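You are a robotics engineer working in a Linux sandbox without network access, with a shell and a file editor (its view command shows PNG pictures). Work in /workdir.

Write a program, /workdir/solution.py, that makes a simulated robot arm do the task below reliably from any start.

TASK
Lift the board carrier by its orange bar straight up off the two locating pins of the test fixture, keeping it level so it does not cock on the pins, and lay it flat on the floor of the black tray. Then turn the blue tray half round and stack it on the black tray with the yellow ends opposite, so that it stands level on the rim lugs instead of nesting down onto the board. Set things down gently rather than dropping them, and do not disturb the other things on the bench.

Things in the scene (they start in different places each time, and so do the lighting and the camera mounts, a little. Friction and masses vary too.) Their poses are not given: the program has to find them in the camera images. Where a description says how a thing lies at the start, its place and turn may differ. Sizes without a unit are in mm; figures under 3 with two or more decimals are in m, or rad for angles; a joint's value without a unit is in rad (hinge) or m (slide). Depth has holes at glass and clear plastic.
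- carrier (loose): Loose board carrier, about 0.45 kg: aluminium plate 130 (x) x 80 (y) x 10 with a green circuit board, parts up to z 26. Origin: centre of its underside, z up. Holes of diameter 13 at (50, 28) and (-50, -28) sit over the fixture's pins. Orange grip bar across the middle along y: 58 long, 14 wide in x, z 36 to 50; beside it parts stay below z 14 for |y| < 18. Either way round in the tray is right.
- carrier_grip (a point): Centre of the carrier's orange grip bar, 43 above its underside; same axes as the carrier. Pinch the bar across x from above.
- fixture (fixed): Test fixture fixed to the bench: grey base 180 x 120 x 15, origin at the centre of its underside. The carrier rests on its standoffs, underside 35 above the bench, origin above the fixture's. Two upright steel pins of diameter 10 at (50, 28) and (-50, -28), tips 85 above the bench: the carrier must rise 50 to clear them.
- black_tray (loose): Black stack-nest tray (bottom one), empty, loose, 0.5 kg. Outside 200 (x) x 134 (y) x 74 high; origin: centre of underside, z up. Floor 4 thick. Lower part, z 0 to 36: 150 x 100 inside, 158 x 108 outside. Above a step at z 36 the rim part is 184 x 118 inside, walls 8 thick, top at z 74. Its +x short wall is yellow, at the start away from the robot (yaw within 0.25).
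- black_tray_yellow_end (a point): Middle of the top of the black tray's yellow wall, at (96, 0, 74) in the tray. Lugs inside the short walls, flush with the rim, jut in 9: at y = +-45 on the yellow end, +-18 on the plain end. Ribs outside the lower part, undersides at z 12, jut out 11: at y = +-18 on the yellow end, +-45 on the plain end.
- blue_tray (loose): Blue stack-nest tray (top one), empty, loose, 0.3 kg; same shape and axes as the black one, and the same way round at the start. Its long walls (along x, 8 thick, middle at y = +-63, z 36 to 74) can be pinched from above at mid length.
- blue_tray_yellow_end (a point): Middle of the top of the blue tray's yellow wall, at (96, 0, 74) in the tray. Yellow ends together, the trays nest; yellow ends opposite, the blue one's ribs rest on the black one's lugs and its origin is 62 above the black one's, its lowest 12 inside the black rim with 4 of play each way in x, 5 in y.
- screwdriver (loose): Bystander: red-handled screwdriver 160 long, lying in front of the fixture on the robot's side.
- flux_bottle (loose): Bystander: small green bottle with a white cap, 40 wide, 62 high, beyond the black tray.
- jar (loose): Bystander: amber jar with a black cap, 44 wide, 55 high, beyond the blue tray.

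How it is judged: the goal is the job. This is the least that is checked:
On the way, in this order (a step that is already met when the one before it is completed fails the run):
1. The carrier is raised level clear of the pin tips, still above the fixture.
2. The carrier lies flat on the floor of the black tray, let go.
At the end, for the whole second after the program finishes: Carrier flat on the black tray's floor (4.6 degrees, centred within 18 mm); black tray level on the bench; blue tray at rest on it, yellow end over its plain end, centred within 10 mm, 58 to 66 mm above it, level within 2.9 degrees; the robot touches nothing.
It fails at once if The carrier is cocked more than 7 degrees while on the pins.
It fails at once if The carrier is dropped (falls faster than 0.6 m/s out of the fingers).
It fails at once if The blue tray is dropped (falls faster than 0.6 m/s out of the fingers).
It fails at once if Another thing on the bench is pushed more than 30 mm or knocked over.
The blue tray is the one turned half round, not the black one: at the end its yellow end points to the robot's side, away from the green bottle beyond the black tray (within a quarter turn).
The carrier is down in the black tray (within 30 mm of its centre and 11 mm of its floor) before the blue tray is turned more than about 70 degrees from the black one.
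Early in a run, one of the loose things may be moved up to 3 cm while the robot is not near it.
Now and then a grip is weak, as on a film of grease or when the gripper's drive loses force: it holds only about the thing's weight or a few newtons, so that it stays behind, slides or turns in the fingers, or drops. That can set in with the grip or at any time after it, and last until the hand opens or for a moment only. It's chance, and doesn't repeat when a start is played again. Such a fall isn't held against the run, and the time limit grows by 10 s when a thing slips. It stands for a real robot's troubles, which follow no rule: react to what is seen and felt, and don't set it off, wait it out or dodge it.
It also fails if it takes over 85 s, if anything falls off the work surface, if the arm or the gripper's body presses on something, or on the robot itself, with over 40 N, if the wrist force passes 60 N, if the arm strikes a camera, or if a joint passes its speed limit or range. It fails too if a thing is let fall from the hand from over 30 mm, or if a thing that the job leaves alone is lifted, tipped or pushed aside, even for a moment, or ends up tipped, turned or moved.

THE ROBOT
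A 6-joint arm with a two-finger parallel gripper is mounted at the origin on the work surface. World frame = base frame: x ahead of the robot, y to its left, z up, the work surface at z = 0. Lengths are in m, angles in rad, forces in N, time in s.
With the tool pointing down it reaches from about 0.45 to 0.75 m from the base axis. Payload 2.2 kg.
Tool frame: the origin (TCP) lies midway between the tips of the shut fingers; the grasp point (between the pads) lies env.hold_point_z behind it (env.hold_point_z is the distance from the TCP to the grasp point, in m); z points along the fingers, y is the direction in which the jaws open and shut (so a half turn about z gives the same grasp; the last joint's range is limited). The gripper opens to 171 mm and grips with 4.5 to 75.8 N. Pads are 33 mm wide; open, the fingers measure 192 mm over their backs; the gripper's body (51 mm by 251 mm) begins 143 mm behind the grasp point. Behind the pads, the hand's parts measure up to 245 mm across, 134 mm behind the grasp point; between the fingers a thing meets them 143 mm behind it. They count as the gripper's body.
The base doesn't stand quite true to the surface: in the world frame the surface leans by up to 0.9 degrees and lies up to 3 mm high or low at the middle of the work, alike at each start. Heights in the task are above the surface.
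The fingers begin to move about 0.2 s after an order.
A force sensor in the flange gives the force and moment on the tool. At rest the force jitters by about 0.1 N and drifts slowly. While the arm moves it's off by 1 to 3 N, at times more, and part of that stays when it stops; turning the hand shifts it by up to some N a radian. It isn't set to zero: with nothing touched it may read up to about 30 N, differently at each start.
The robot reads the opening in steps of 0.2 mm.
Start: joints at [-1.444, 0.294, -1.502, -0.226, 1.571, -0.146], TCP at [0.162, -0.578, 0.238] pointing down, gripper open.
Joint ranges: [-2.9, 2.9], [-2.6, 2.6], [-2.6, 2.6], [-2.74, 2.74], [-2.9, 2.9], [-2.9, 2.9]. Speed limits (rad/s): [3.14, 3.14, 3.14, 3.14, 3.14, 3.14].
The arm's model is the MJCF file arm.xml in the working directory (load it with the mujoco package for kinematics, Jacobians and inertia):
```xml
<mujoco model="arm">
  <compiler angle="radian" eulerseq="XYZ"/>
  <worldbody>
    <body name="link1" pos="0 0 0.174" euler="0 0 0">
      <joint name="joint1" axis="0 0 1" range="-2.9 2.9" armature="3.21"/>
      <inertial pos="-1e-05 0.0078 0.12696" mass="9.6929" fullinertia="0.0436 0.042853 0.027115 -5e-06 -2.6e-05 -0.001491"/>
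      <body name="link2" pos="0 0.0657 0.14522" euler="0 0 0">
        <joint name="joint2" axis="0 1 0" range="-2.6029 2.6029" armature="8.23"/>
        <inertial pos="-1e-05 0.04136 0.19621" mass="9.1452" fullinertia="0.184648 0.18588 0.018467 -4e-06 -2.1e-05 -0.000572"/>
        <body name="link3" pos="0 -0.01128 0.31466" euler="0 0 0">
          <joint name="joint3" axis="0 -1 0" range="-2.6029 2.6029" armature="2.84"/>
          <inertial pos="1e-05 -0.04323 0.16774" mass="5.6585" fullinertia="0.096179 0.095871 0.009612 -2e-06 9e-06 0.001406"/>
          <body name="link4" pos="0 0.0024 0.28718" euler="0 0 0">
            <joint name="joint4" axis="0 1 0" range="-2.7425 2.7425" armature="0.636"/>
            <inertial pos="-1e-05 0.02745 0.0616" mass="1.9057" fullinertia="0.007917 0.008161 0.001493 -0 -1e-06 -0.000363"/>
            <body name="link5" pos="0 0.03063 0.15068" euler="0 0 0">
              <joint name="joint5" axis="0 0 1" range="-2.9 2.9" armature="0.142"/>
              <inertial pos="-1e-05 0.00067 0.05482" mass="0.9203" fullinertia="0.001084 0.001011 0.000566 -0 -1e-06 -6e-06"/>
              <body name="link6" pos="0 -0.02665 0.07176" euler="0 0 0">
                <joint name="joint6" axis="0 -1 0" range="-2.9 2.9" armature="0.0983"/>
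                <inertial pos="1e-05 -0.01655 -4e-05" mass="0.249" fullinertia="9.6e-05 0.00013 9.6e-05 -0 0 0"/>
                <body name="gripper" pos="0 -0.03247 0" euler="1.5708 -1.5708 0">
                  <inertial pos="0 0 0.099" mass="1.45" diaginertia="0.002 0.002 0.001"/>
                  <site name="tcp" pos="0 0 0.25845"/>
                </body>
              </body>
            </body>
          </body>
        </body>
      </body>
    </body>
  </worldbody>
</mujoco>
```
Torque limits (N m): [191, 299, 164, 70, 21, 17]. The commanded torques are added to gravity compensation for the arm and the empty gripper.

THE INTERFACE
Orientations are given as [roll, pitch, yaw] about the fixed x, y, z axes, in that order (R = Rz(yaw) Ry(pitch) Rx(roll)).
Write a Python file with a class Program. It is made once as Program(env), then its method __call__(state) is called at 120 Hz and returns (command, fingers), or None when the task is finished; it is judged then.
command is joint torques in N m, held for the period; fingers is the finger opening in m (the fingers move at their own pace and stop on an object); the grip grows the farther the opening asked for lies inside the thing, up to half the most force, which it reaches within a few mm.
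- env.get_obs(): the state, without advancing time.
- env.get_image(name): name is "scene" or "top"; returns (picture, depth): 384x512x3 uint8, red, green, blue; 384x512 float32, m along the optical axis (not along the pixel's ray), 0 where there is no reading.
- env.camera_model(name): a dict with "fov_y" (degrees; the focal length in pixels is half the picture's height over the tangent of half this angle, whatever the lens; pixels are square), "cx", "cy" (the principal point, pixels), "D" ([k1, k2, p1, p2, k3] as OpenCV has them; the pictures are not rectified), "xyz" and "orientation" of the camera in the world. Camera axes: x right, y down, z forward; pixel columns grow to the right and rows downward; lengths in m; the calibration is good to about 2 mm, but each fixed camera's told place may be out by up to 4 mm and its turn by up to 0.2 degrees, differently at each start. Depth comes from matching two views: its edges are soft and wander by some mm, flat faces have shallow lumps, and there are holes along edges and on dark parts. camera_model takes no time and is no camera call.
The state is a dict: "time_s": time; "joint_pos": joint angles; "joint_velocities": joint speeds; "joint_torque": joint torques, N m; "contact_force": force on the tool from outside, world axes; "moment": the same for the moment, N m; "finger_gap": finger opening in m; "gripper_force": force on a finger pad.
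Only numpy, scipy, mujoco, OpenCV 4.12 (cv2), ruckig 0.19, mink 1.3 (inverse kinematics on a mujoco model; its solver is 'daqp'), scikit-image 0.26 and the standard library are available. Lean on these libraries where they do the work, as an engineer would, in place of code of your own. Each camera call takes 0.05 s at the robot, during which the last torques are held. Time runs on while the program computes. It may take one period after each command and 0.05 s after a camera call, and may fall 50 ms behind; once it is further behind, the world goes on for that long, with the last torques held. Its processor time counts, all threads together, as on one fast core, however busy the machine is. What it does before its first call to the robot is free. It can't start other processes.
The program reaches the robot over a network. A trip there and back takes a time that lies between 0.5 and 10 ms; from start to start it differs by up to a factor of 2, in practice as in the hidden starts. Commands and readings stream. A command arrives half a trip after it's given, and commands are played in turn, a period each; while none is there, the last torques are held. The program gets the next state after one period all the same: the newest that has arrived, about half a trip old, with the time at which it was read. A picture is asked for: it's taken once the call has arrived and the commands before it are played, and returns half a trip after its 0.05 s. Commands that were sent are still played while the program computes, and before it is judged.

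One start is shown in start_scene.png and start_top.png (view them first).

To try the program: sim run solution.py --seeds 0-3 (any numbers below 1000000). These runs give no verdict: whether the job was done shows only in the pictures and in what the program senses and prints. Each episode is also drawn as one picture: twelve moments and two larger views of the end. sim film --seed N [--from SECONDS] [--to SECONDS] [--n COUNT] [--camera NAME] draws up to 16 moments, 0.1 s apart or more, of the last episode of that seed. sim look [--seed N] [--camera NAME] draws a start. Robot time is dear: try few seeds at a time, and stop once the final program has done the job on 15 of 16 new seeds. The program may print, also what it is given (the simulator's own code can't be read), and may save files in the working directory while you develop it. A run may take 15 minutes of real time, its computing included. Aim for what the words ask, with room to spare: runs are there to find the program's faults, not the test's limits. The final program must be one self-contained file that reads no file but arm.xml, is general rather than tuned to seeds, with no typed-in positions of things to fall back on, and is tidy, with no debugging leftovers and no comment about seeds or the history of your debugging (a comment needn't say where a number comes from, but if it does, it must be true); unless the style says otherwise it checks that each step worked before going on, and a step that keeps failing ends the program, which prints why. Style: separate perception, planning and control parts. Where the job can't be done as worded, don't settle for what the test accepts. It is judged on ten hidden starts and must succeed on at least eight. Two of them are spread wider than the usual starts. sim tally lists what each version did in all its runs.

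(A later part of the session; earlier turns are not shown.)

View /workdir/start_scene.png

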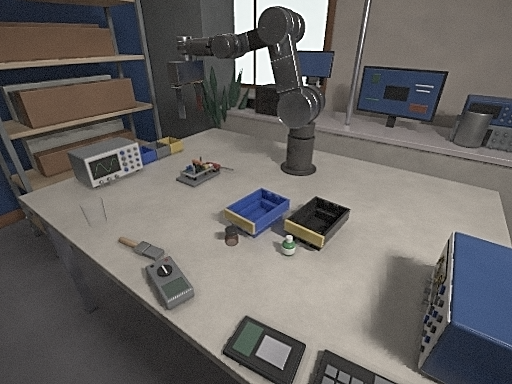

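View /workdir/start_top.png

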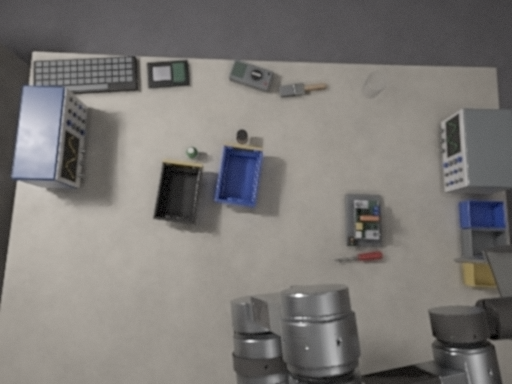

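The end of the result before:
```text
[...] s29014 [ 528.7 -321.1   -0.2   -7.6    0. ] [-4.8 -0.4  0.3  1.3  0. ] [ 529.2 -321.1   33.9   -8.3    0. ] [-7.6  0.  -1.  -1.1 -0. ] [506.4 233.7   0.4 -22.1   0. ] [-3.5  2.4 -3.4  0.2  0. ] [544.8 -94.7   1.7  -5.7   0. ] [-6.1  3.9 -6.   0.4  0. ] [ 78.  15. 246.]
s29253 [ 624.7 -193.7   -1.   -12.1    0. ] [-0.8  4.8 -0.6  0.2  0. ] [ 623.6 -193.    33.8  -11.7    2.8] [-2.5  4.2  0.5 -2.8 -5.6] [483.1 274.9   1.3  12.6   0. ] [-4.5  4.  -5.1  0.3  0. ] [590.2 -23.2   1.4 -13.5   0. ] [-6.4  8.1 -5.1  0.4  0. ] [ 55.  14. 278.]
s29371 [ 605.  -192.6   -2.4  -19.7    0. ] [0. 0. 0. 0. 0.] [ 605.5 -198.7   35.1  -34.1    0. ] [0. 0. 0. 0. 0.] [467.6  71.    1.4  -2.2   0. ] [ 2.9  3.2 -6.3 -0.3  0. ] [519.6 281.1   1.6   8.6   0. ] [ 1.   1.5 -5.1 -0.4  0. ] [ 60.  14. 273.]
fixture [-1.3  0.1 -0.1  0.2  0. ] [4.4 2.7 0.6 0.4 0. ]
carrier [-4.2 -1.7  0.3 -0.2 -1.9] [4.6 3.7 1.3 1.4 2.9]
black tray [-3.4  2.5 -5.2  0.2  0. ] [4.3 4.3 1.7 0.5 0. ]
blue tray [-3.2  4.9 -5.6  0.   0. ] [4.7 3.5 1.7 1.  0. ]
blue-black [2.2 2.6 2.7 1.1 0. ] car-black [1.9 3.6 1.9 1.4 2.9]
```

```bash
cd /workdir; cat > dev/t2.py <<'EOF'
from t1 import *
import solution as S
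rows=[]
for f,n in (('data/s293716.pkl','fixture'),('data/s253968.pkl','blue tray'),('data/s257509.pkl','blue tray')):
    P=Perception(Env(f));P.survey();V=P.top;sh=P.SHAPES[n]
    g=P._guesses(n)[0];print([v(x) for x in g])
    fo=S.fit_outline;S.fit_outline=lambda a,b,c:c
    pd,seen=P._fit(n,V,g);S.fit_outline=fo;p,_=P._fit(n,V,g);print(v(pd),seen,v(p))
    c=V.camera.project(p[None,:3,3]+[0,0,.04])[0].astype(int);h=40
    z=np.zeros(384*512);z[V.pixels]=V.points[:,2];z=cv2.applyColorMap(np.clip(z.reshape(384,512)/.09*255,0,255).astype(np.uint8),cv2.COLORMAP_TURBO)
    row=[]
    for im,q in((V.picture[...,::-1],p),(cv2.cvtColor(cv2.cvtColor(V.picture,cv2.COLOR_RGB2GRAY),cv2.COLOR_GRAY2BGR),p),(z,pd)):
        im=cv2.resize(im[c[1]-h:c[1]+h,c[0]-h:c[0]+h],None,fx=6,fy=6,interpolation=0)
        for u in (V.camera.project(from_local(q,silhouette(sh,V.camera,q)[0]))-c+h+.5)*6: cv2.circle(im,tuple(u.round().astype(int)),1,(0,255,0),-1)
        row.append(im)
    rows.append(np.hstack(row))
cv2.imwrite('pics/a.png',np.vstack(rows))
EOF
OPENBLAS_NUM_THREADS=1 python dev/t2.py
```

View /workdir/pics/a.png

```text
[array([ 603.8, -193.9,    0. ,  -51.8,    0. ])]
[ 607.8 -193.6   -1.6  -20.2    0. ] 0.9365079365079365 [ 605.  -192.6   -2.4  -19.7    0. ]
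[array([553.2,  48.1,  -5.8,   2.7,   0. ]), array([547.3,  51.5, -11.1,   2.8,   5.3])]
[559.4  46.4   4.2   2.1   0. ] 0.8823529411764706 [561.4  40.6   4.6   5.4   0. ]
[array([ 495.1, -319.7,   -4.3,  169.3,    0. ]), array([ 489.8, -312.5,   -6.4,  169.5,    6.9])]
[ 499.  -312.4    3.7  169.1    0. ] 1.0 [ 485.  -319.8    2.9  169.2    0. ]
```

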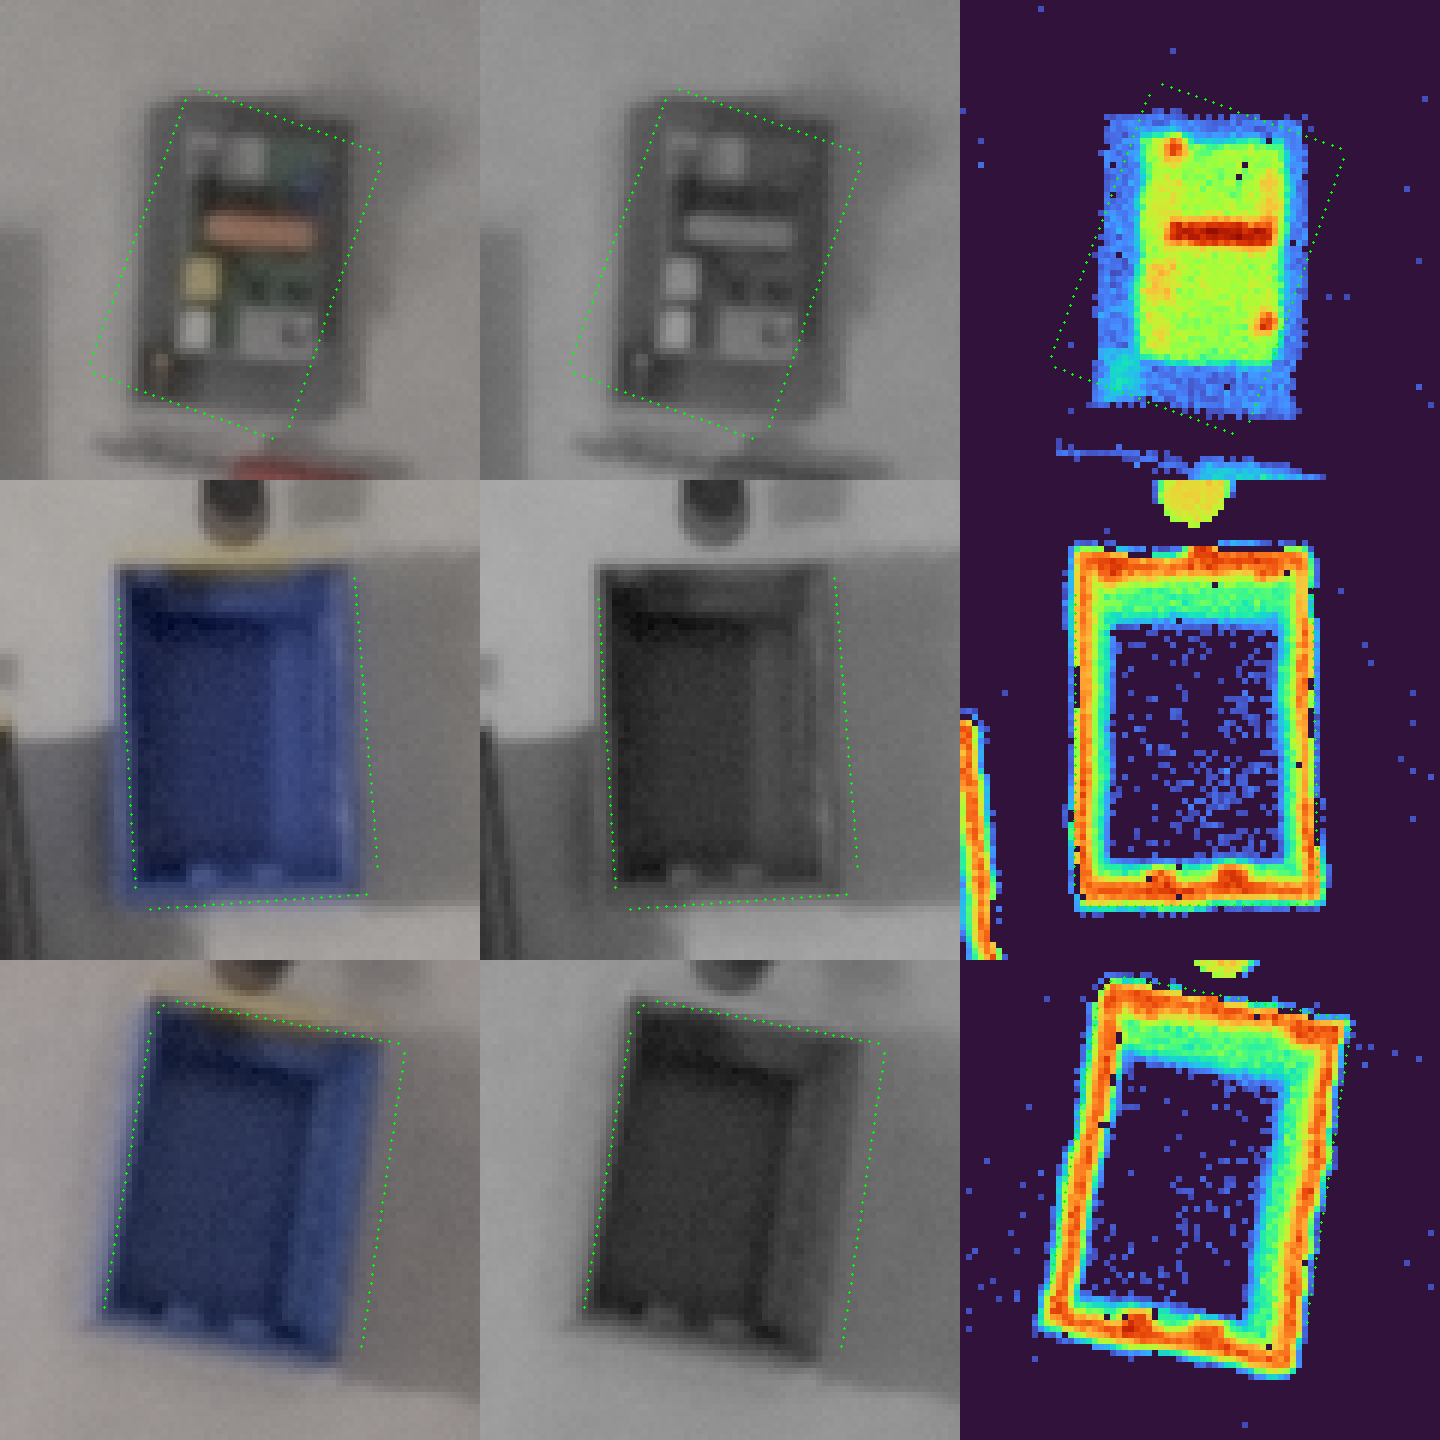

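```bash
cd /workdir; cat > dev/ed.py <<'EOF'
class Ed:
    def __init__(s): s.s=open('solution.py').read()
    def rep(s,a,b):
        assert s.s.count(a)==1,(s.s.count(a),a)
        s.s=s.s.replace(a,b)
    def between(s,a,b,new):
        i=s.s.index(a);j=s.s.index(b,i) if b else len(s.s)
        s.s=s.s[:i]+new+s.s[j:]
    def save(s): open('solution.py','w').write(s.s)
EOF
PYTHONPATH=dev python - <<'EOF'
from ed import Ed
e=Ed()
e.rep("    axis = np.linalg.eigh(np.cov(blob.T))[1][:, 2]\n","    axis = np.linalg.eigh(np.cov(blob[:, :2].T))[1][:, 1]\n")
e.rep("""    return [bar @ pose_at(rotvec=(*lean, 0)) @ pose_at((0, 0, -47 * MM))
            for lean in ((0, 0), (0.45, 0), (-0.45, 0), (0, 0.45), (0, -0.45))]""","""    turns = (0, 0, 0), (0, 0, 0.25), (0, 0, -0.25), (0.45, 0, 0), (-0.45, 0, 0), (0, 0.45, 0), (0, -0.45, 0)
    return [bar @ pose_at(rotvec=turn) @ pose_at((0, 0, -47 * MM)) for turn in turns]""")
e.rep("[[at_height(guesses[0], 0)] for guesses in carriers]","[[at_height(pose, 0) for pose in poses[:3]] for poses in carriers]")
e.rep("view.picture.astype(np.float32) @ shape.ink","(view.picture.astype(np.float32) ** 2 / 255) @ shape.ink")
e.rep("ink=BRIGHTNESS, ink_end=76","ink=(1.6, 0, -0.6), ink_end=76")
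e.rep("ink=BRIGHTNESS)","ink=(0.3, 0.6, 0.1))")
e.rep("BRIGHTNESS = (0.3, 0.59, 0.11)\n","")
e.rep("weights on red, green and blue whose","weights on the squares of red, green and blue whose")
e.rep("fit_outline(shape, view, fit_outline(shape, view, pose))","fit_outline(shape, view, pose)")
e.rep("search = np.linspace(-3, 3, 25)","search = np.linspace(-4, 4, 33)")
e.save()
EOF
export OPENBLAS_NUM_THREADS=1; python dev/t1.py | cut -c1-330
```

```text
p0.pkl [419.3 362.2  -0.8  15.5   0. ] [ 4.1 -6.8 -0.3  0.1  0. ] [419.2 364.1  35.1  15.2   0. ] [ 1.1 -9.8  0.3  0.5  0. ] [ 421.1 -228.8    0.9    6.7    0. ] [ 3.5 -7.  -5.8 -0.9  0. ] [611.6  25.5   1.4  -7.5   0. ] [ 3.1 -5.6 -4.8 -0.1  0. ] [ 87.  18. 333.]
p1.pkl [ 413.6 -307.5   -1.5  -16.8    0. ] [-9.6 -1.2 -1.1 -0.6  0. ] [ 411.6 -306.3   34.6  -17.1    3.9] [-13.   -4.    3.2   0.6  -7.8] [444.5 288.3   1.4   4.6   0. ] [-8.8  0.7 -4.9  0.4  0. ] [523.1  60.4   1.5 -16.2   0. ] [-9.6 -0.6 -5.9 -0.1  0. ] [ 84.  18. 334.]
s25396 [ 570.1 -399.2   -1.1   -9.4    0. ] [-4.6  3.6 -0.9 -0.5  0. ] [ 568.5 -399.2   35.6   -9.7    0. ] [-8.9  3.7  2.5 -3.8  0. ] [450.9 224.1   1.8   9.3   0. ] [-3.9  3.2 -5.2 -0.1  0. ] [557.5  46.9   1.7   3.1   0. ] [-3.   2.7 -4.8 -0.2  0. ] [ 82.  18. 335.]
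s25750 [662.8   7.7  -1.3 -14.5   0. ] [ 4.1  0.6 -0.6  0.5  0. ] [660.   10.7  35.4 -14.4   0. ] [-4.2 -0.6  2.6 -0.3  0. ] [480.  354.3   1.2  -8.1   0. ] [-0.6  4.6 -3.6  0.4  0. ] [ 501.2 -312.9    1.6  -10.5    0. ] [ 2.8  5.4 -5.9  0.3  0. ] [ 73.  18. 327.]
s26214 [552.2 -21.7  -0.4 -15.7   0. ] [-3.1 -4.2 -0.7 -0.1  0. ] [552.5 -19.8  34.9 -17.3   0. ] [-8.6 -5.5 -0.4  4.5  0. ] [ 489.5 -185.2    1.4   10.7    0. ] [-5.2 -2.9 -5.4 -1.2  0. ] [488.  318.3   1.8  26.6   0. ] [-2.7 -2.4 -3.5 -0.2  0. ] [ 78.  18. 327.]
s26392 [ 525.4 -108.3   -0.8  -15.9    0. ] [ 2.4 -2.2 -0.4  0.   0. ] [ 524.7 -108.7   34.2  -16.2    3.3] [ 1.   0.5  0.1 -0.2 -6.5] [ 458.6 -263.7    1.3   -5.7    0. ] [ 0.3 -1.9 -5.3 -0.6  0. ] [430.8 222.4   1.3 -17.7   0. ] [ 4.1 -0.1 -4.1  0.3  0. ] [ 79.  18. 333.]
s26491 [ 527.4 -250.8   -0.9    9.8    0. ] [-8.3 -1.2 -0.5  1.   0. ] [ 527.7 -250.3   35.1    8.     2.9] [-11.5  -4.    2.8   1.5  -5.9] [425.8 281.2   1.4   7.1   0. ] [-10.   -2.2  -3.4  -0.3   0. ] [491.   48.4   1.4 -21.3   0. ] [-8.3  1.8 -4.6 -0.   0. ] [ 80.  19. 336.]
s26565 [ 547.2 -298.1   -1.    -7.3    0. ] [ 3.1 -0.8 -0.3  0.2  0. ] [ 547.6 -298.9   35.1   -7.5    0. ] [ 0.1 -0.6  2.4 -0.6 -0. ] [490.2  67.2   1.6  -3.5   0. ] [-0.4 -0.5 -5.5  0.3  0. ] [443.7 380.9   1.2   3.8   0. ] [-1.1  0.4 -3.5  0.2  0. ] [ 78.  18. 333.]
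s26652 [593.   71.   -1.1 -14.1   0. ] [-7.9  0.2 -0.7  0.1  0. ] [591.4  72.9  35.3 -15.3   0. ] [-14.1  -1.9   2.3   2.2   0. ] [451.2 326.5   0.8 -13.8   0. ] [-8.   3.2 -3.6 -0.   0. ] [ 470.  -344.9    1.2  -28.3    0. ] [-8.5  3.  -6.4 -0.1  0. ] [ 78.  18. 341.]
s27636 [ 492.8 -162.2   -1.1  -11.1    0. ] [ 1.5  1.9 -0.8  0.4  0. ] [ 492.9 -163.    34.6  -11.4    0. ] [-0.7  2.8 -0.7  0.3  0. ] [479.9 332.7   0.9   1.8   0. ] [ 1.1  2.3 -5.2  0.5  0. ] [493.7  85.9   1.2  17.4   0. ] [ 1.5  0.3 -6.1  0.1  0. ] [ 76.  19. 344.]
s27980 [385.7 332.3  -0.2   2.7   0. ] [-1.4  2.4  0.3 -0.   0. ] [386.3 334.5  34.4   2.8   0. ] [-1.  -3.3 -1.5 -0.9  0. ] [ 518.6 -283.9    1.9  -13.9    0. ] [-0.7  8.  -6.9  0.1  0. ] [496.7  86.    1.6   1.5   0. ] [-2.3  4.5 -5.4  0.4  0. ] [ 80.  18. 329.]
s28719 [418.9 229.2  -0.5  12.5   0. ] [-0.6 -2.4 -0.9 -0.2  0. ] [418.2 230.4  35.6  11.4   0. ] [-2.4 -7.3  0.6 -0.3  0. ] [ 532.2 -175.2    1.5   25.1    0. ] [-2.  -2.2 -4.9 -1.5  0. ] [620.   66.9   1.9 -15.9   0. ] [-0.4 -0.5 -4.4  0.1  0. ] [ 79.  18. 334.]
s28772 [519.9  71.9  -0.6   9.6   0. ] [-0.4  1.5  0.5  0.1  0. ] [520.5  71.6  34.2   9.4   1.2] [ 0.2  0.6 -0.2  0.1 -2.4] [ 472.1 -393.7   -0.7   -8.5    0. ] [-0.7  4.1 -0.9 -0.3  0. ] [454.2 253.9   1.5  -8.2   0. ] [ 1.9  2.6 -4.   0.3  0. ] [ 82.  18. 337.]
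s29014 [ 529.  -320.8   -0.5   -7.8    0. ] [-5.7 -0.  -0.1  0.7  0. ] [ 528.1 -321.8   35.4   -8.1    0. ] [-9.6  1.3  1.3 -1.5  0. ] [506.1 235.   -0.2 -22.    0. ] [-4.2  0.6 -1.7  0.1  0. ] [543.6 -92.7   1.5  -5.5   0. ] [-6.1  1.5 -5.   0.5  0. ] [ 79.  19. 336.]
s29253 [ 625.  -193.7   -1.   -11.9    0. ] [-1.6  5.3 -0.8 -1.   0. ] [ 622.1 -193.4   34.8  -11.7    3.1] [-4.6  6.   1.9 -2.7 -6.1] [481.9 275.4   1.6  12.5   0. ] [-2.6  3.  -4.7  0.2  0. ] [587.1 -20.7   0.7 -13.5   0. ] [-2.   4.1 -3.5  0.5  0. ] [ 66.  17. 251.]
s29371 [ 608.7 -195.5   -1.    -3.9    0. ] [ 2.7  2.2  0.  -0.9  0. ] [ 606.  -195.6   34.7   -3.4    0. ] [ 1.7  3.4  2.9 -2.1  0. ] [466.9  71.6   1.6  -2.3   0. ] [ 3.6  3.2 -5.7  0.   0. ] [517.3 282.7   1.8   8.3   0. ] [ 3.6  1.1 -4.8 -0.6  0. ] [ 58.  13. 224.]
fixture [-1.6 -0.1 -0.5 -0.   0. ] [4.4 2.9 0.4 0.5 0. ]
carrier [-4.7 -1.2  1.3 -0.2 -1.8] [5.3 4.2 1.5 1.9 2.9]
black tray [-2.4  1.  -4.5 -0.2  0. ] [3.9 3.6 1.5 0.6 0. ]
blue tray [-1.7  1.1 -4.8  0.1  0. ] [4.4 2.7 0.9 0.3 0. ]
blue-black [1.7 1.8 1.8 0.6 0. ] car-black [2.1 3.5 1.9 2.2 2.9]
```

```bash
cd /workdir; cat >> solution.py <<'EOF'


# ------------------------------------------------------------------------------------------------
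# Planning
# ------------------------------------------------------------------------------------------------

POINT_DOWN = pose_at(rotvec=(np.pi, 0, 0))
TRAVEL_HEIGHT = 0.19                    # of the fingertips, clear of two stacked trays
CARRY_HEIGHT = PIN_TIPS + 28 * MM       # of a held thing's underside, with room for it to slide down the pads
TRAY_GRIP_HEIGHT = 44 * MM              # of the fingertips, 8 mm above the tray's step


class Kinematics:
    """The arm's model, with hand poses in the bench frame."""

    ARM_PLANE_OFFSET = 0.0875           # from the base axis to the plane in which the hand moves

    def __init__(self, model, bench):
        self.model, self.bench = model, bench
        self.configuration = mink.Configuration(model)
        self.task = mink.FrameTask('tcp', 'site', position_cost=1.0, orientation_cost=0.5)
        self.limits = [mink.ConfigurationLimit(model)]

    def hand(self, joints):
        self.configuration.update(joints)
        return np.linalg.inv(self.bench) @ self.configuration.get_transform_frame_to_world('tcp', 'site').as_matrix()

    def step(self, joints, hand):
        """One Newton step of the joints toward a hand pose."""
        self.configuration.update(joints)
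        self.task.set_target(mink.SE3.from_matrix(self.bench @ hand))
        return joints + mink.solve_ik(self.configuration, [self.task], 1.0, 'daqp', 1e-8, limits=self.limits)

    def solve(self, hand, margin=0.03):
        """The elbow-up joints for a hand pose, or None if they do not keep the margin to their limits."""
        x, y = hand[:2, 3]
        base = np.arctan2(y, x) - np.arcsin(self.ARM_PLANE_OFFSET / np.hypot(x, y))
        low, high = self.model.jnt_range.T
        joints = np.clip([base, 0.45, -1.75, -0.63, np.pi / 2, wrap(base - yaw_of(hand))], low + 0.01, high - 0.01)
        for _ in range(12):
            joints, before = self.step(joints, hand), joints
            if abs(joints - before).max() < 1e-4:
                break
        reached = abs(self.hand(joints) - hand).max() < 1e-3
        return joints if reached and (joints > low + margin).all() and (joints < high - margin).all() else None


@dataclass
class Grasp:
    tcp: np.ndarray     # the hand's pose in the thing's frame
    width: float        # of the thing between the pads
    opening: float      # of the fingers on the way in and out
    depth: float        # how far the fingertips go below the thing's top


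@dataclass
class Place:
    name: str
    pose: np.ndarray    # of the thing in the black tray's frame
    edge: float         # height of the edge that the thing would land on if it were out of line
    leeway: float       # how far above its place the thing may seem to touch down


IN_TRAY = [Place('in the black tray', pose_at((0, 0, TRAY_FLOOR), (0, 0, yaw)), 36 * MM, 23 * MM)
           for yaw in (0, np.pi)]
STACKED = [Place('stacked', pose_at((0, 0, STACK_RISE), (0, 0, np.pi)), TRAY_HEIGHT, 6 * MM)]
CROSSWISE = [Place('crosswise on the rim', pose_at((0, 0, TRAY_HEIGHT), (0, 0, yaw)), TRAY_HEIGHT, 8 * MM)
             for yaw in (np.pi / 2, -np.pi / 2)]


def backed_off(hand, distance):
    return hand @ pose_at((0, 0, -distance))


def approach_of(hand):
    """The pose on the hand's own axis from which it goes in to a grasp."""
    return backed_off(hand, max((TRAVEL_HEIGHT - hand[2, 3]) / -hand[2, 2], 70 * MM))


def finger_room(grasp, local_points):
    """The distance from the open fingers to the third nearest point that stands as high as their tips."""
    points = to_local(grasp.tcp, local_points)
    points = points[points[:, 2] < 10 * MM]
    across = abs(points[:, 0]) - PAD_WIDTH / 2
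    along = abs(abs(points[:, 1]) - (grasp.opening + FINGER_THICKNESS) / 2) - FINGER_THICKNESS / 2
    return np.sort(np.r_[np.hypot(across.clip(0), along.clip(0)), [np.inf] * 3])[2]


class Planner:
    WRIST_MARGIN = 0.1

    def __init__(self, kinematics, hold_point_z):
        self.kinematics = kinematics
        self.bar_tip_height = BAR_HEIGHT - hold_point_z

    def carrier_transfer(self, carrier, black):
        tip = (0, 0, self.bar_tip_height)
        grasps = [Grasp(pose_at(tip, (0, 0, yaw)) @ POINT_DOWN, BAR_WIDTH, 42 * MM, 50 * MM - tip[2])
                  for yaw in (np.pi / 2, -np.pi / 2)]
        return self._choose([grasps], [IN_TRAY], carrier, black)

    def tray_transfer(self, blue, black, obstacles):
        """Span both long walls if there is room, so that the tray hangs balanced; else pinch one of them.

        Where the wrist cannot make the half turn in one go, the tray is rested crosswise on the
        black one, from where a fresh grasp can finish the turn.
        """
        def grasps(offsets, width, opening):
            ways = (Grasp(pose_at((0, y, TRAY_GRIP_HEIGHT), (0, 0, yaw)) @ POINT_DOWN, width, opening,
                          TRAY_HEIGHT - TRAY_GRIP_HEIGHT) for y in offsets for yaw in (0, np.pi))
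            return [grasp for grasp in ways if finger_room(grasp, local) > 8 * MM]

        local = to_local(blue, obstacles)
        wall = (TRAY_WIDTH - TRAY_WALL) / 2
        kinds = [grasps([0], TRAY_WIDTH, TRAY_WIDTH + 32 * MM), grasps([0], TRAY_WIDTH, TRAY_WIDTH + 20 * MM),
                 grasps([wall, -wall], TRAY_WALL, TRAY_WALL + 24 * MM)]
        return self._choose(kinds, [STACKED, CROSSWISE], blue, black)

    def _choose(self, kinds, goals, thing, black):
        """From the first kind of grasp and the first goal that can be reached, the pair with least wrist travel."""
        for grasps, places in itertools.product(kinds, goals):
            options = []
            for grasp, place in itertools.product(grasps, places):
                start, end = thing @ grasp.tcp, black @ place.pose @ grasp.tcp
                joints = [self.kinematics.solve(start, 0.04), self.kinematics.solve(end, self.WRIST_MARGIN)]
                if all(q is not None for q in joints) and self.kinematics.solve(approach_of(start)) is not None:
                    options.append((abs(joints[1][5] - joints[0][5]) + 0.1 * abs(joints[0][5]), grasp, place))
            if options:
                return min(options, key=lambda option: option[0])[1:]
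        raise Setback('there is no grasp with room for the fingers that the arm can reach')

    def place_in_reach(self, places, black, grasp):
        for place in places:
            if self.kinematics.solve(black @ place.pose @ grasp.tcp, 0.06) is not None:
                return place
        raise Setback('the black tray is out of reach')

    @staticmethod
    def aside(side):
        """A hand pose, to the left (+1) or right (-1), that leaves the top camera a free view."""
        return turned(1.05 * side) @ pose_at((0.45, 0, 0.24), (0, 0, -0.2)) @ POINT_DOWN


# ------------------------------------------------------------------------------------------------
# Control
# ------------------------------------------------------------------------------------------------

class Servo:
    """Joint PID with inertia and friction feed-forward; the friction was measured on the arm."""

    STIFFNESS = np.array([1200, 2400, 1100, 300, 90, 50.0])
    DAMPING = np.array([110, 250, 95, 21, 4.5, 2.8])
    DRY_FRICTION = np.array([1.4, 3.0, 1.9, 0.66, 0.14, 0.14])
    WET_FRICTION = np.array([1.4, 3.2, 1.7, 0.44, 0.13, 0.11])
    INTEGRAL_RATE = 4.0
    INTEGRAL_LIMIT = np.array([5, 10, 7, 2.5, 1.2, 0.5])
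    TORQUE_LIMIT = 0.6 * np.array([191, 299, 164, 70, 21, 17])

    def __init__(self, model):
        self.model, self.data = model, mujoco.MjData(model)
        self.model.opt.gravity[:] = 0
        self.integral = np.zeros(6)

    def torque(self, state, joints, speeds, accelerations):
        self.data.qpos[:], self.data.qvel[:], self.data.qacc[:] = joints, speeds, accelerations
        mujoco.mj_inverse(self.model, self.data)
        spring = self.STIFFNESS * (joints - state['joint_pos'])
        self.integral = np.clip(self.integral + self.INTEGRAL_RATE * DT * spring,
                                -self.INTEGRAL_LIMIT, self.INTEGRAL_LIMIT)
        torque = (self.data.qfrc_inverse + spring + self.integral
                  + self.DAMPING * (speeds - state['joint_velocities'])
                  + self.DRY_FRICTION * np.tanh(speeds / 0.005) + self.WET_FRICTION * speeds)
        return np.clip(torque, -self.TORQUE_LIMIT, self.TORQUE_LIMIT)


class Arm:
    """Motions of the hand and fingers, as generators that yield once per control period.

    The hand moves along straight lines in the coordinates (reach, bearing, height, yaw, lean x,
    lean y), which keep it within the ring it can reach and the wrist within its range.
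    """

    ACCELERATION = np.array([1.0, 1.7, 1.0, 4.0, 2.0, 2.0])
    BUMP_FORCE = 22.0

    def __init__(self, model, kinematics, state):
        self.kinematics, self.servo = kinematics, Servo(model)
        self.generator, self.output = ruckig.Ruckig(6, DT), ruckig.OutputParameter(6)
        self.motion = ruckig.InputParameter(6)
        self.motion.synchronization = ruckig.Synchronization.Phase
        self.wrenches = deque(maxlen=12)
        self.opening, self.held_width, self.slack_periods = state['finger_gap'], None, 0
        self.sense(state)
        self.stay()

    def sense(self, state):
        self.state = state
        self.wrenches.append(np.r_[state['contact_force'], state['moment']])

    def command(self):
        return self.servo.torque(self.state, self.joints, self.speeds, self.accelerations), self.opening

    def hand(self):
        return self.kinematics.hand(self.state['joint_pos'])

    def target(self):
        return self._pose(self.motion.current_position)

    def wrench(self, periods=12):
        return np.mean(list(self.wrenches)[-periods:], axis=0)

    @staticmethod
    def _pose(coordinates):
        reach, bearing, height, yaw, *lean = coordinates
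        return (pose_at((reach * np.cos(bearing), reach * np.sin(bearing), height), (*lean, 0))
                @ turned(yaw) @ POINT_DOWN)

    @staticmethod
    def _coordinates(hand, joints):
        x, y, z = hand[:3, 3]
        lean = Rotation.align_vectors(-hand[:3, 2], (0, 0, 1))[0].as_rotvec()
        yaw, wrist_yaw = yaw_of(pose_at(rotvec=-lean) @ hand), joints[0] - joints[5]
        return [np.hypot(x, y), np.arctan2(y, x), z, wrist_yaw + wrap(yaw - wrist_yaw), *lean[:2]]

    def _rest_at(self, joints):
        self.joints, self.speeds, self.accelerations = np.array(joints), np.zeros(6), np.zeros(6)
        self.motion.current_position = self._coordinates(self.kinematics.hand(joints), joints)
        self.motion.current_velocity = self.motion.current_acceleration = [0] * 6

    def stay(self):
        """Hold the hand where it is rather than where it was sent."""
        self._rest_at(self.state['joint_pos'])

    def _advance(self):
        """Take the next sample of the motion. Tells whether there are more."""
        result = self.generator.update(self.motion, self.output)
        self.output.pass_to_input(self.motion)
        joints = self.kinematics.step(self.joints, self.target())
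        speeds = (joints - self.joints) / DT
        self.joints, self.speeds, self.accelerations = joints, speeds, (speeds - self.speeds) / DT
        if result != ruckig.Result.Working:
            self.speeds, self.accelerations = np.zeros(6), np.zeros(6)
        return result == ruckig.Result.Working

    def _check_hold(self):
        if self.held_width is None:
            return
        self.slack_periods = self.slack_periods + 1 if self.state['gripper_force'] < 0.2 else 0
        if self.state['finger_gap'] < self.held_width - 3 * MM or self.slack_periods > 15:
            self.held_width = None
            raise Setback('it slipped out of the fingers')

    def wait(self, seconds):
        for _ in range(round(seconds / DT)):
            yield
            self._check_hold()

    def settle(self):
        yield from self.wait(0.15)
        for _ in range(10):
            if abs(self.state['joint_velocities']).max() < 0.004:
                break
            yield from self.wait(0.04)

    def halt(self):
        self.motion.control_interface = ruckig.ControlInterface.Velocity
        self.motion.max_acceleration, self.motion.max_jerk = 2 * self.ACCELERATION, 40 * self.ACCELERATION
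        while self._advance():
            yield

    def move(self, hand, speed, touch=None):
        """Move the hand. With a touch force, stop on meeting that much resistance, and return True."""
        joints = self.kinematics.solve(hand)
        if joints is None:
            raise Setback('the arm cannot reach there')
        way = hand[:3, 3] - self.target()[:3, 3]
        way /= np.linalg.norm(way) + 1e-9
        tare = self.wrench()[:3]
        self.motion.control_interface = ruckig.ControlInterface.Position
        self.motion.target_position = self._coordinates(hand, joints)
        self.motion.max_velocity = [speed, min(speed / 0.58, 0.9), speed, 1.8, 0.6, 0.6]
        self.motion.max_acceleration, self.motion.max_jerk = self.ACCELERATION, 7 * self.ACCELERATION
        while self._advance():
            yield
            self._check_hold()
            force = self.wrench(3)[:3] - tare
            if touch is not None and -force @ way > touch:
                yield from self.halt()
                yield from self.wait(0.04)
                self.stay()
                return True
            if np.linalg.norm(force) > self.BUMP_FORCE:
                raise Setback('the hand met something')
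        return False

    def open(self, opening):
        self.opening, self.held_width = opening, None
        for _ in range(round(2 / DT)):
            if abs(self.state['finger_gap'] - opening) < 2 * MM:
                return
            yield
        raise Setback('the fingers do not open')

    def grip(self, width):
        """Close on a thing while giving way sideways and in yaw, so as not to strain it against its seat."""
        tare = self.wrench()
        self.opening = max(width - 12 * MM, 0.0)
        squeezed = 0
        for _ in range(round(1.6 / DT)):
            load = self.wrench(3) - tare
            force, twist = load[:2] - load[:2].clip(-0.5, 0.5), load[5] - load[5].clip(-0.03, 0.03)
            hand = pose_at((*(2.5 * MM * DT * force), 0)) @ self.target() @ turned(-0.1 * DT * twist)
            self._rest_at(self.kinematics.step(self.joints, hand))
            yield
            squeezed += self.state['gripper_force'] > 20
            if squeezed > 0.35 / DT:
                break
        if abs(self.state['finger_gap'] - width) > 3 * MM:
            raise Setback(f"the fingers closed to {self.state['finger_gap'] / MM:.0f} mm, not {width / MM:.0f}")
        if self.state['gripper_force'] < 20:
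            raise Setback('the grip is weak')
        self.held_width, self.slack_periods = self.state['finger_gap'], 0


# ------------------------------------------------------------------------------------------------
# The job
# ------------------------------------------------------------------------------------------------

class Program:
    ATTEMPTS = 4
    TRAVEL, CARRY, RISE, SLIDE, FEEL, TOUCH_DOWN = 0.5, 0.33, 0.2, 0.06, 0.04, 0.02    # speeds, m/s
    LANDING_FORCE = 6.0

    def __init__(self, env):
        self.env = env
        self.model = mujoco.MjModel.from_xml_path('arm.xml')
        self.eyes = self.planner = self.arm = None
        self.seat = self.black = self.grasp = None
        self.job = self._job()

    def __call__(self, state):
        if self.arm is None:
            self.eyes = Perception(self.env)
            kinematics = Kinematics(self.model, self.eyes.bench)
            self.planner = Planner(kinematics, self.env.hold_point_z)
            self.arm = Arm(self.model, kinematics, state)
        self.arm.sense(state)
        try:
            next(self.job)
        except StopIteration:
            self._say('done')
            return None
        except (Failure, Setback) as why:
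            self._say(f'giving up: {why}')
            return None
        return self.arm.command()

    def _say(self, text):
        print(f"{self.arm.state['time_s']:5.1f} s  {text}")

    def _job(self):
        self.eyes.survey()
        yield from self._persist('the carrier', self._carrier_loaded, self._load_carrier)
        yield from self._persist('the blue tray', self._trays_stacked, self._stack_trays)

    def _persist(self, what, check, attempt):
        """Repeat an attempt until the cameras show that it has worked."""
        for attempts_left in range(self.ATTEMPTS, -1, -1):
            try:
                done, pose = check()
                if done:
                    return
                if not attempts_left:
                    raise Failure(f'{what} is still not in its place')
                yield from attempt(pose)
            except Setback as why:
                if not attempts_left:
                    raise Failure(f'{what}: {why}') from why
                self._say(f'{what}: {why}; trying again')
                yield from self._let_go()
            yield from self._look_around()

    # Seeing where things are

    def _look_around(self):
        hand = self.arm.target()
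        if hand[2, 3] < TRAVEL_HEIGHT - MM:
            yield from self.arm.move(approach_of(hand), self.RISE)
        yield from self.arm.move(self.planner.aside(1 if hand[1, 3] > 0 else -1), self.TRAVEL)
        yield from self.arm.settle()
        self.eyes.survey()

    def _find(self, name):
        sighting = self.eyes.find(name)
        if sighting is None:
            raise Setback(f'the cameras do not find the {name}')
        return sighting

    def _follow_black(self, tolerance):
        """Take note if the last scene picture shows that the black tray has been moved."""
        before = self.black.scene_pose
        now = self.eyes.follow('black tray', before, spread=22 * MM)
        if now is not None and (shift_between(now, before) > tolerance or turn_between(now, before) > tolerance / 0.1):
            self._say(f'the black tray has moved by {shift_between(now, before) / MM:.0f} mm')
            self.black = self.black.moved_to(now)

    def _black_pose(self):
        return at_height(self.black.pose, 0)

    def _carrier_loaded(self):
        self.black = self._find('black tray')
        if self.seat is None:
            self.seat = at_height(self._find('fixture').pose, SEAT_HEIGHT)
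            return False, self.seat
        carrier = self._find('carrier').pose
        if np.linalg.norm(carrier[:3, 3] - self.seat[:3, 3]) < 10 * MM and tilt_of(carrier) < 0.15:
            return False, self.seat
        x, y, z = to_local(self._black_pose(), carrier[:3, 3])
        return np.hypot(x, y) < 18 * MM and z < TRAY_FLOOR + 8 * MM and tilt_of(carrier) < 0.15, carrier

    def _trays_stacked(self):
        blue = self._find('blue tray')
        if shift_between(blue.pose, self.black.pose) > 0.16:
            self.black = self._find('black tray')
        else:
            self._follow_black(8 * MM)
        goal = self._black_pose() @ STACKED[0].pose
        return (shift_between(blue.pose, goal) < 10 * MM and abs(blue.pose[2, 3] - goal[2, 3]) < 6 * MM
                and turn_between(blue.pose, goal) < 0.1 and tilt_of(blue.pose) < 0.05), blue

    # Moving them

    def _load_carrier(self, carrier):
        self.grasp, place = self.planner.carrier_transfer(carrier, self._black_pose())
        yield from self._approach(carrier)
        yield from self._pick(carrier)
        yield from self._carry_to(place)
        place = self.planner.place_in_reach([place] + IN_TRAY, self._black_pose(), self.grasp)
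        yield from self._set_down(self._black_pose() @ place.pose @ self.grasp.tcp, place)

    def _stack_trays(self, blue):
        obstacles = self.eyes.top.points_beside(TRAY, blue.pose)
        for _ in range(2):
            self.grasp, place = self.planner.tray_transfer(blue.pose, self._black_pose(), obstacles)
            yield from self._approach(blue.pose)
            yield from self.arm.settle()
            self.eyes.glance()
            now = self.eyes.follow('blue tray', blue.scene_pose, spread=22 * MM)
            if now is not None and shift_between(now, blue.scene_pose) > 15 * MM:
                raise Setback('it has been moved')
            if now is not None and shift_between(now, blue.scene_pose) > 4 * MM:
                blue = blue.moved_to(now)
            yield from self._pick(blue.pose)
            yield from self._carry_to(place)
            place = self.planner.place_in_reach([place] + CROSSWISE, self._black_pose(), self.grasp)
            yield from self._set_down(self._line_up(place), place)
            if place is STACKED[0]:
                return
            blue = Sighting(self._black_pose() @ place.pose, self.black.scene_pose @ place.pose)
            yield from self.arm.move(approach_of(self.arm.target()), self.RISE)

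    def _approach(self, thing):
        self.arm.opening = self.grasp.opening
        yield from self.arm.move(approach_of(thing @ self.grasp.tcp), self.TRAVEL)
        yield from self.arm.open(self.grasp.opening)

    def _pick(self, thing):
        """Grip a thing and lift it straight up to carrying height."""
        arm, hand = self.arm, thing @ self.grasp.tcp
        yield from arm.move(backed_off(hand, self.grasp.depth + 12 * MM), self.RISE)
        if (yield from arm.move(hand, self.FEEL, touch=6.0)):
            if np.linalg.norm(arm.hand()[:3, 3] - hand[:3, 3]) > 8 * MM:
                raise Setback('the fingers are blocked on the way in')
            yield from arm.move(backed_off(arm.target(), 2 * MM), self.FEEL)
        yield from arm.settle()
        yield from arm.grip(self.grasp.width)
        rise = max(CARRY_HEIGHT + 0.1 * np.sin(tilt_of(thing)) - thing[2, 3], 30 * MM)
        speed = self.SLIDE if thing is self.seat else self.RISE / 2
        if (yield from arm.move(raised(arm.target(), rise), speed, touch=18.0)):
            raise Setback('it is stuck')

    def _carry_to(self, place):
        """Turn the held thing where it is, bring it over the black tray, and take a picture."""
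        here = self.arm.target()
        there = at_height(self._black_pose() @ place.pose, CARRY_HEIGHT) @ self.grasp.tcp
        swing = np.arctan2(here[1, 3], here[0, 3]) - np.arctan2(there[1, 3], there[0, 3])
        turn = turned(swing) @ there
        turn[:2, 3] = here[:2, 3]
        if turn_between(turn, here) > np.pi / 2 and self.planner.kinematics.solve(turn) is not None:
            yield from self.arm.move(turn, self.CARRY)
        yield from self.arm.move(there, self.CARRY)
        yield from self.arm.settle()
        self.eyes.glance()
        self._follow_black(6 * MM)

    def _line_up(self, place):
        """The hand pose that puts the held tray in its place.

        Both trays are measured by the same camera, so that its calibration error drops out.
        """
        hand = self.arm.hand()
        held = hand @ np.linalg.inv(self.grasp.tcp)
        expected = pose_at(self.black.scene_pose[:3, 3] - self._black_pose()[:3, 3]) @ held
        seen = self.eyes.follow('blue tray', expected, spread=10 * MM)
        if seen is None:
            raise Setback('the scene camera does not find it in the fingers')
        return self.black.scene_pose @ place.pose @ np.linalg.inv(seen) @ pose_at(
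            expected[:3, 3] - held[:3, 3]) @ hand if False else self._goal(place, seen, hand)

    def _goal(self, place, seen, hand):
        goal = self.black.scene_pose @ place.pose
        correction = pose_at(hand[:3, 3] + goal[:3, 3] - seen[:3, 3])
        turn = goal[:3, :3] @ seen[:3, :3].T
        correction[:3, :3] = turn @ hand[:3, :3]
        correction[:3, 3] += (turn - np.eye(3)) @ (hand[:3, 3] - seen[:3, 3])
        return correction

    def _set_down(self, hand, place):
        """Lower the held thing until it is borne, and let go. If it lands on an edge, move off that edge."""
        arm = self.arm
        above_edge = place.edge - place.pose[2, 3] + 7 * MM
        yield from arm.move(at_height(hand, arm.target()[2, 3]), self.RISE)
        for _ in range(6):
            yield from arm.move(raised(hand, above_edge), self.RISE / 2, touch=8.0)
            yield from arm.settle()
            tare = arm.wrench()
            if not (yield from arm.move(raised(hand, -12 * MM), self.TOUCH_DOWN, touch=self.LANDING_FORCE)):
                raise Setback('nothing bears it at its place')
            yield from arm.wait(0.12)
            early = arm.hand()[2, 3] - hand[2, 3]
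            if early < place.leeway:
                yield from arm.open(self.grasp.opening)
                self._say(f'set down {place.name}, {early / MM:+.1f} mm from the expected height')
                return
            hand = pose_at(self._off_the_edge(arm.wrench() - tare)) @ hand
            self._say(f'touched {early / MM:.0f} mm too high; moving off the edge')
            yield from arm.move(raised(arm.target(), 5 * MM), self.FEEL)
        raise Failure(f'it keeps landing on an edge instead of {place.name}')

    @staticmethod
    def _off_the_edge(load):
        """A small sideways step away from where an upward force bears on the held thing."""
        contact = np.array([-load[4], load[3], 0])
        return -4 * MM * contact / (np.linalg.norm(contact) + 1e-9)

    def _let_go(self):
        """After a setback: stop, put down anything still held on what lies below it, and open the hand."""
        arm = self.arm
        yield from arm.halt()
        if arm.held_width is not None:
            yield from arm.settle()
            try:
                yield from arm.move(at_height(arm.target(), 20 * MM), self.FEEL, touch=self.LANDING_FORCE)
            except Setback:
                yield from arm.halt()
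        if self.grasp is not None:
            yield from arm.open(self.grasp.opening)
EOF
PYTHONPATH=dev python - <<'EOF'
from ed import Ed
e=Ed()
e.between("        return self.black.scene_pose @ place.pose @ np.linalg.inv(seen)","    def _set_down","""        camera_error = pose_at(seen[:3, 3] - held[:3, 3])
        return np.linalg.inv(camera_error) @ self.black.scene_pose @ place.pose @ np.linalg.inv(seen) @ camera_error @ hand

""")
e.save()
EOF
cat > dev/suffix.py <<'EOF'

# ---- development wrapper: logging only ----
import pickle, time, os
_Base=Program
class _Env:
    def __init__(s,env,prog): s.e=env; s.p=prog; s.hold_point_z=env.hold_point_z; s.frames=[]
    def camera_model(s,n): return s.e.camera_model(n)
    def get_image(s,n):
        im=s.e.get_image(n); a=s.p.arm
        s.frames.append((n,a.state['time_s'] if a else 0,a.hand() if a else None,im)); return im
def _v(p): return np.r_[p[:3,3]*1e3,np.degrees([yaw_of(p),tilt_of(p)])].round(1) if p is not None else None
np.set_printoptions(suppress=True,linewidth=200,precision=2)
class Logged(_Base):
    def __init__(s,env):
        super().__init__(_Env(env,s)); s.L=[]; s.msgs=[]
        s.key=int(abs(env.camera_model('top')['xyz'][0])*1e6)
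    def _say(s,t): s.msgs.append((s.arm.state['time_s'],t)); super()._say(t)
    def _find(s,n):
        r=super()._find(n)
        if VERB: s._say(f'  find {n} {_v(r.pose)} scene {_v(r.scene_pose)}')
        return r
    def _pick(s,thing):
        s._say(f'  pick w={s.grasp.width} open={s.grasp.opening:.3f} {_v(thing)}')
        yield from super()._pick(thing)
        s._say(f"  lifted; gap {s.arm.state['finger_gap']*1e3:.1f} gf {s.arm.state['gripper_force']:.1f} gave way {((s.arm.target()[:2,3]-(thing@s.grasp.tcp)[:2,3])*1e3)} {np.degrees(wrap(yaw_of(s.arm.target())-yaw_of(thing@s.grasp.tcp))):.1f}")
    def _line_up(s,place):
        h=super()._line_up(place); n=s._black_pose()@place.pose@s.grasp.tcp
        s._say(f'  line-up correction {to_local(s._black_pose(),h[:3,3])*1e3-to_local(s._black_pose(),n[:3,3])*1e3} rot {np.degrees(Rotation.from_matrix(h[:3,:3]@n[:3,:3].T).as_rotvec())} q6 {s.arm.joints[5]:.2f}')
        return h
    def dump(s):
        pickle.dump(dict(L=np.array(s.L),frames=s.env.frames,msgs=s.msgs,models={n:s.env.camera_model(n) for n in('top','scene')}),open(f'/workdir/data/r{s.key}.pkl','wb'))
    def __call__(s,st):
        t=time.process_time()
        try: c=super().__call__(st)
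        except Exception: s.dump(); raise
        t=time.process_time()-t; a=s.arm
        if c is not None:
            s.L.append(np.r_[st['time_s'],t,a.target()[:3,3],a.hand()[:3,3],st['contact_force'],st['moment'],st['finger_gap'],st['gripper_force'],a.joints,st['joint_pos'],c[0],tilt_of(a.hand()@POINT_DOWN)])
        if c is None or (len(s.L)>9000 and len(s.L)%300==0): s.dump()
        if c is None: print('log',s.key)
        return c
VERB=True
Program=Logged
EOF
cat > dev/run.sh <<'EOF'
#!/bin/bash
# usage: run.sh seeds [extra suffix]
cd /workdir; cat solution.py dev/suffix.py $2 > dev/logged.py; sim run dev/logged.py --seeds $1
EOF
chmod +x dev/run.sh; dev/run.sh 0
```

```text
seed 0: ran (47.23 s, 0.28 s of it while the program computed)
  peaks (forces smoothed over 0.04 s; joint_speed as a share of its limit): {'wrist_N': 8.45, 'joint_speed': 0.58}
  printed:
      0.0 s    find black tray [444.5 288.4   1.    4.6   0. ] scene [440.  288.6  -1.1   4.8   0. ]
      0.0 s    find fixture [ 413.3 -307.4   -1.1  -16.4    0. ] scene [ 408.4 -308.    -2.   -16.5    0. ]
      1.6 s    pick w=0.014 open=0.042 [ 413.3 -307.4   35.   -16.4    0. ]
      5.8 s    lifted; gap 13.8 gf 37.9 gave way [-0.    0.07] -0.0
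     12.4 s  set down in the black tray, -0.7 mm from the expected height
     15.6 s    find black tray [444.8 287.7   4.    4.6   0. ] scene [440.8 288.8  -0.5   4.8   0. ]
     15.6 s    find carrier [446.2 291.    3.    8.6   0. ] scene [442.3 289.9   2.6   6.6   0. ]
     15.6 s    find blue tray [523.4  60.5   1.5 -16.2   0. ] scene [518.7  60.3  -1.1 -16.2   0. ]
     15.6 s    find black tray [444.8 287.7   4.    4.6   0. ] scene [440.8 288.8  -0.5   4.8   0. ]
     17.7 s    pick w=0.134 open=0.166 [523.4  60.5   1.5 -16.2   0. ]
     22.2 s    lifted; gap 133.8 gf 37.9 gave way [0.01 0.  ] -0.0
     24.0 s    line-up correction [-1.25  3.23  1.44] rot [-0.02 -0.04  0.65] q6 -1.24
     26.1 s  set down crosswise on the rim, -0.4 mm from the expected height
     29.0 s  the blue tray: the hand met something; trying again
     31.1 s    find blue tray [446.8 290.6  73.9  95.1   0. ] scene [442.4 289.2  73.   94.9   0. ]
     33.3 s    pick w=0.134 open=0.166 [446.8 290.6  73.9  95.1   0. ]
     36.7 s    lifted; gap 133.8 gf 37.9 gave way [-0.03 -0.  ] 0.0
     38.3 s  the black tray has moved by 8 mm
     38.3 s    line-up correction [-1.83  0.98 -0.3 ] rot [-0.01  0.02  0.5 ] q6 0.33
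     39.9 s  touched 12 mm too high; moving off the edge
     41.2 s  touched 12 mm too high; moving off the edge
     43.6 s  set down stacked, +0.2 mm from the expected height
     45.8 s    find blue tray [ 445.2  286.7   61.  -175.1    0. ] scene [ 442.5  286.2   60.3 -175.3    0. ]
     45.8 s  done
    log 271644
seed 0 drawn, picture: /workdir/pics/film_18_0.png
1 run
```

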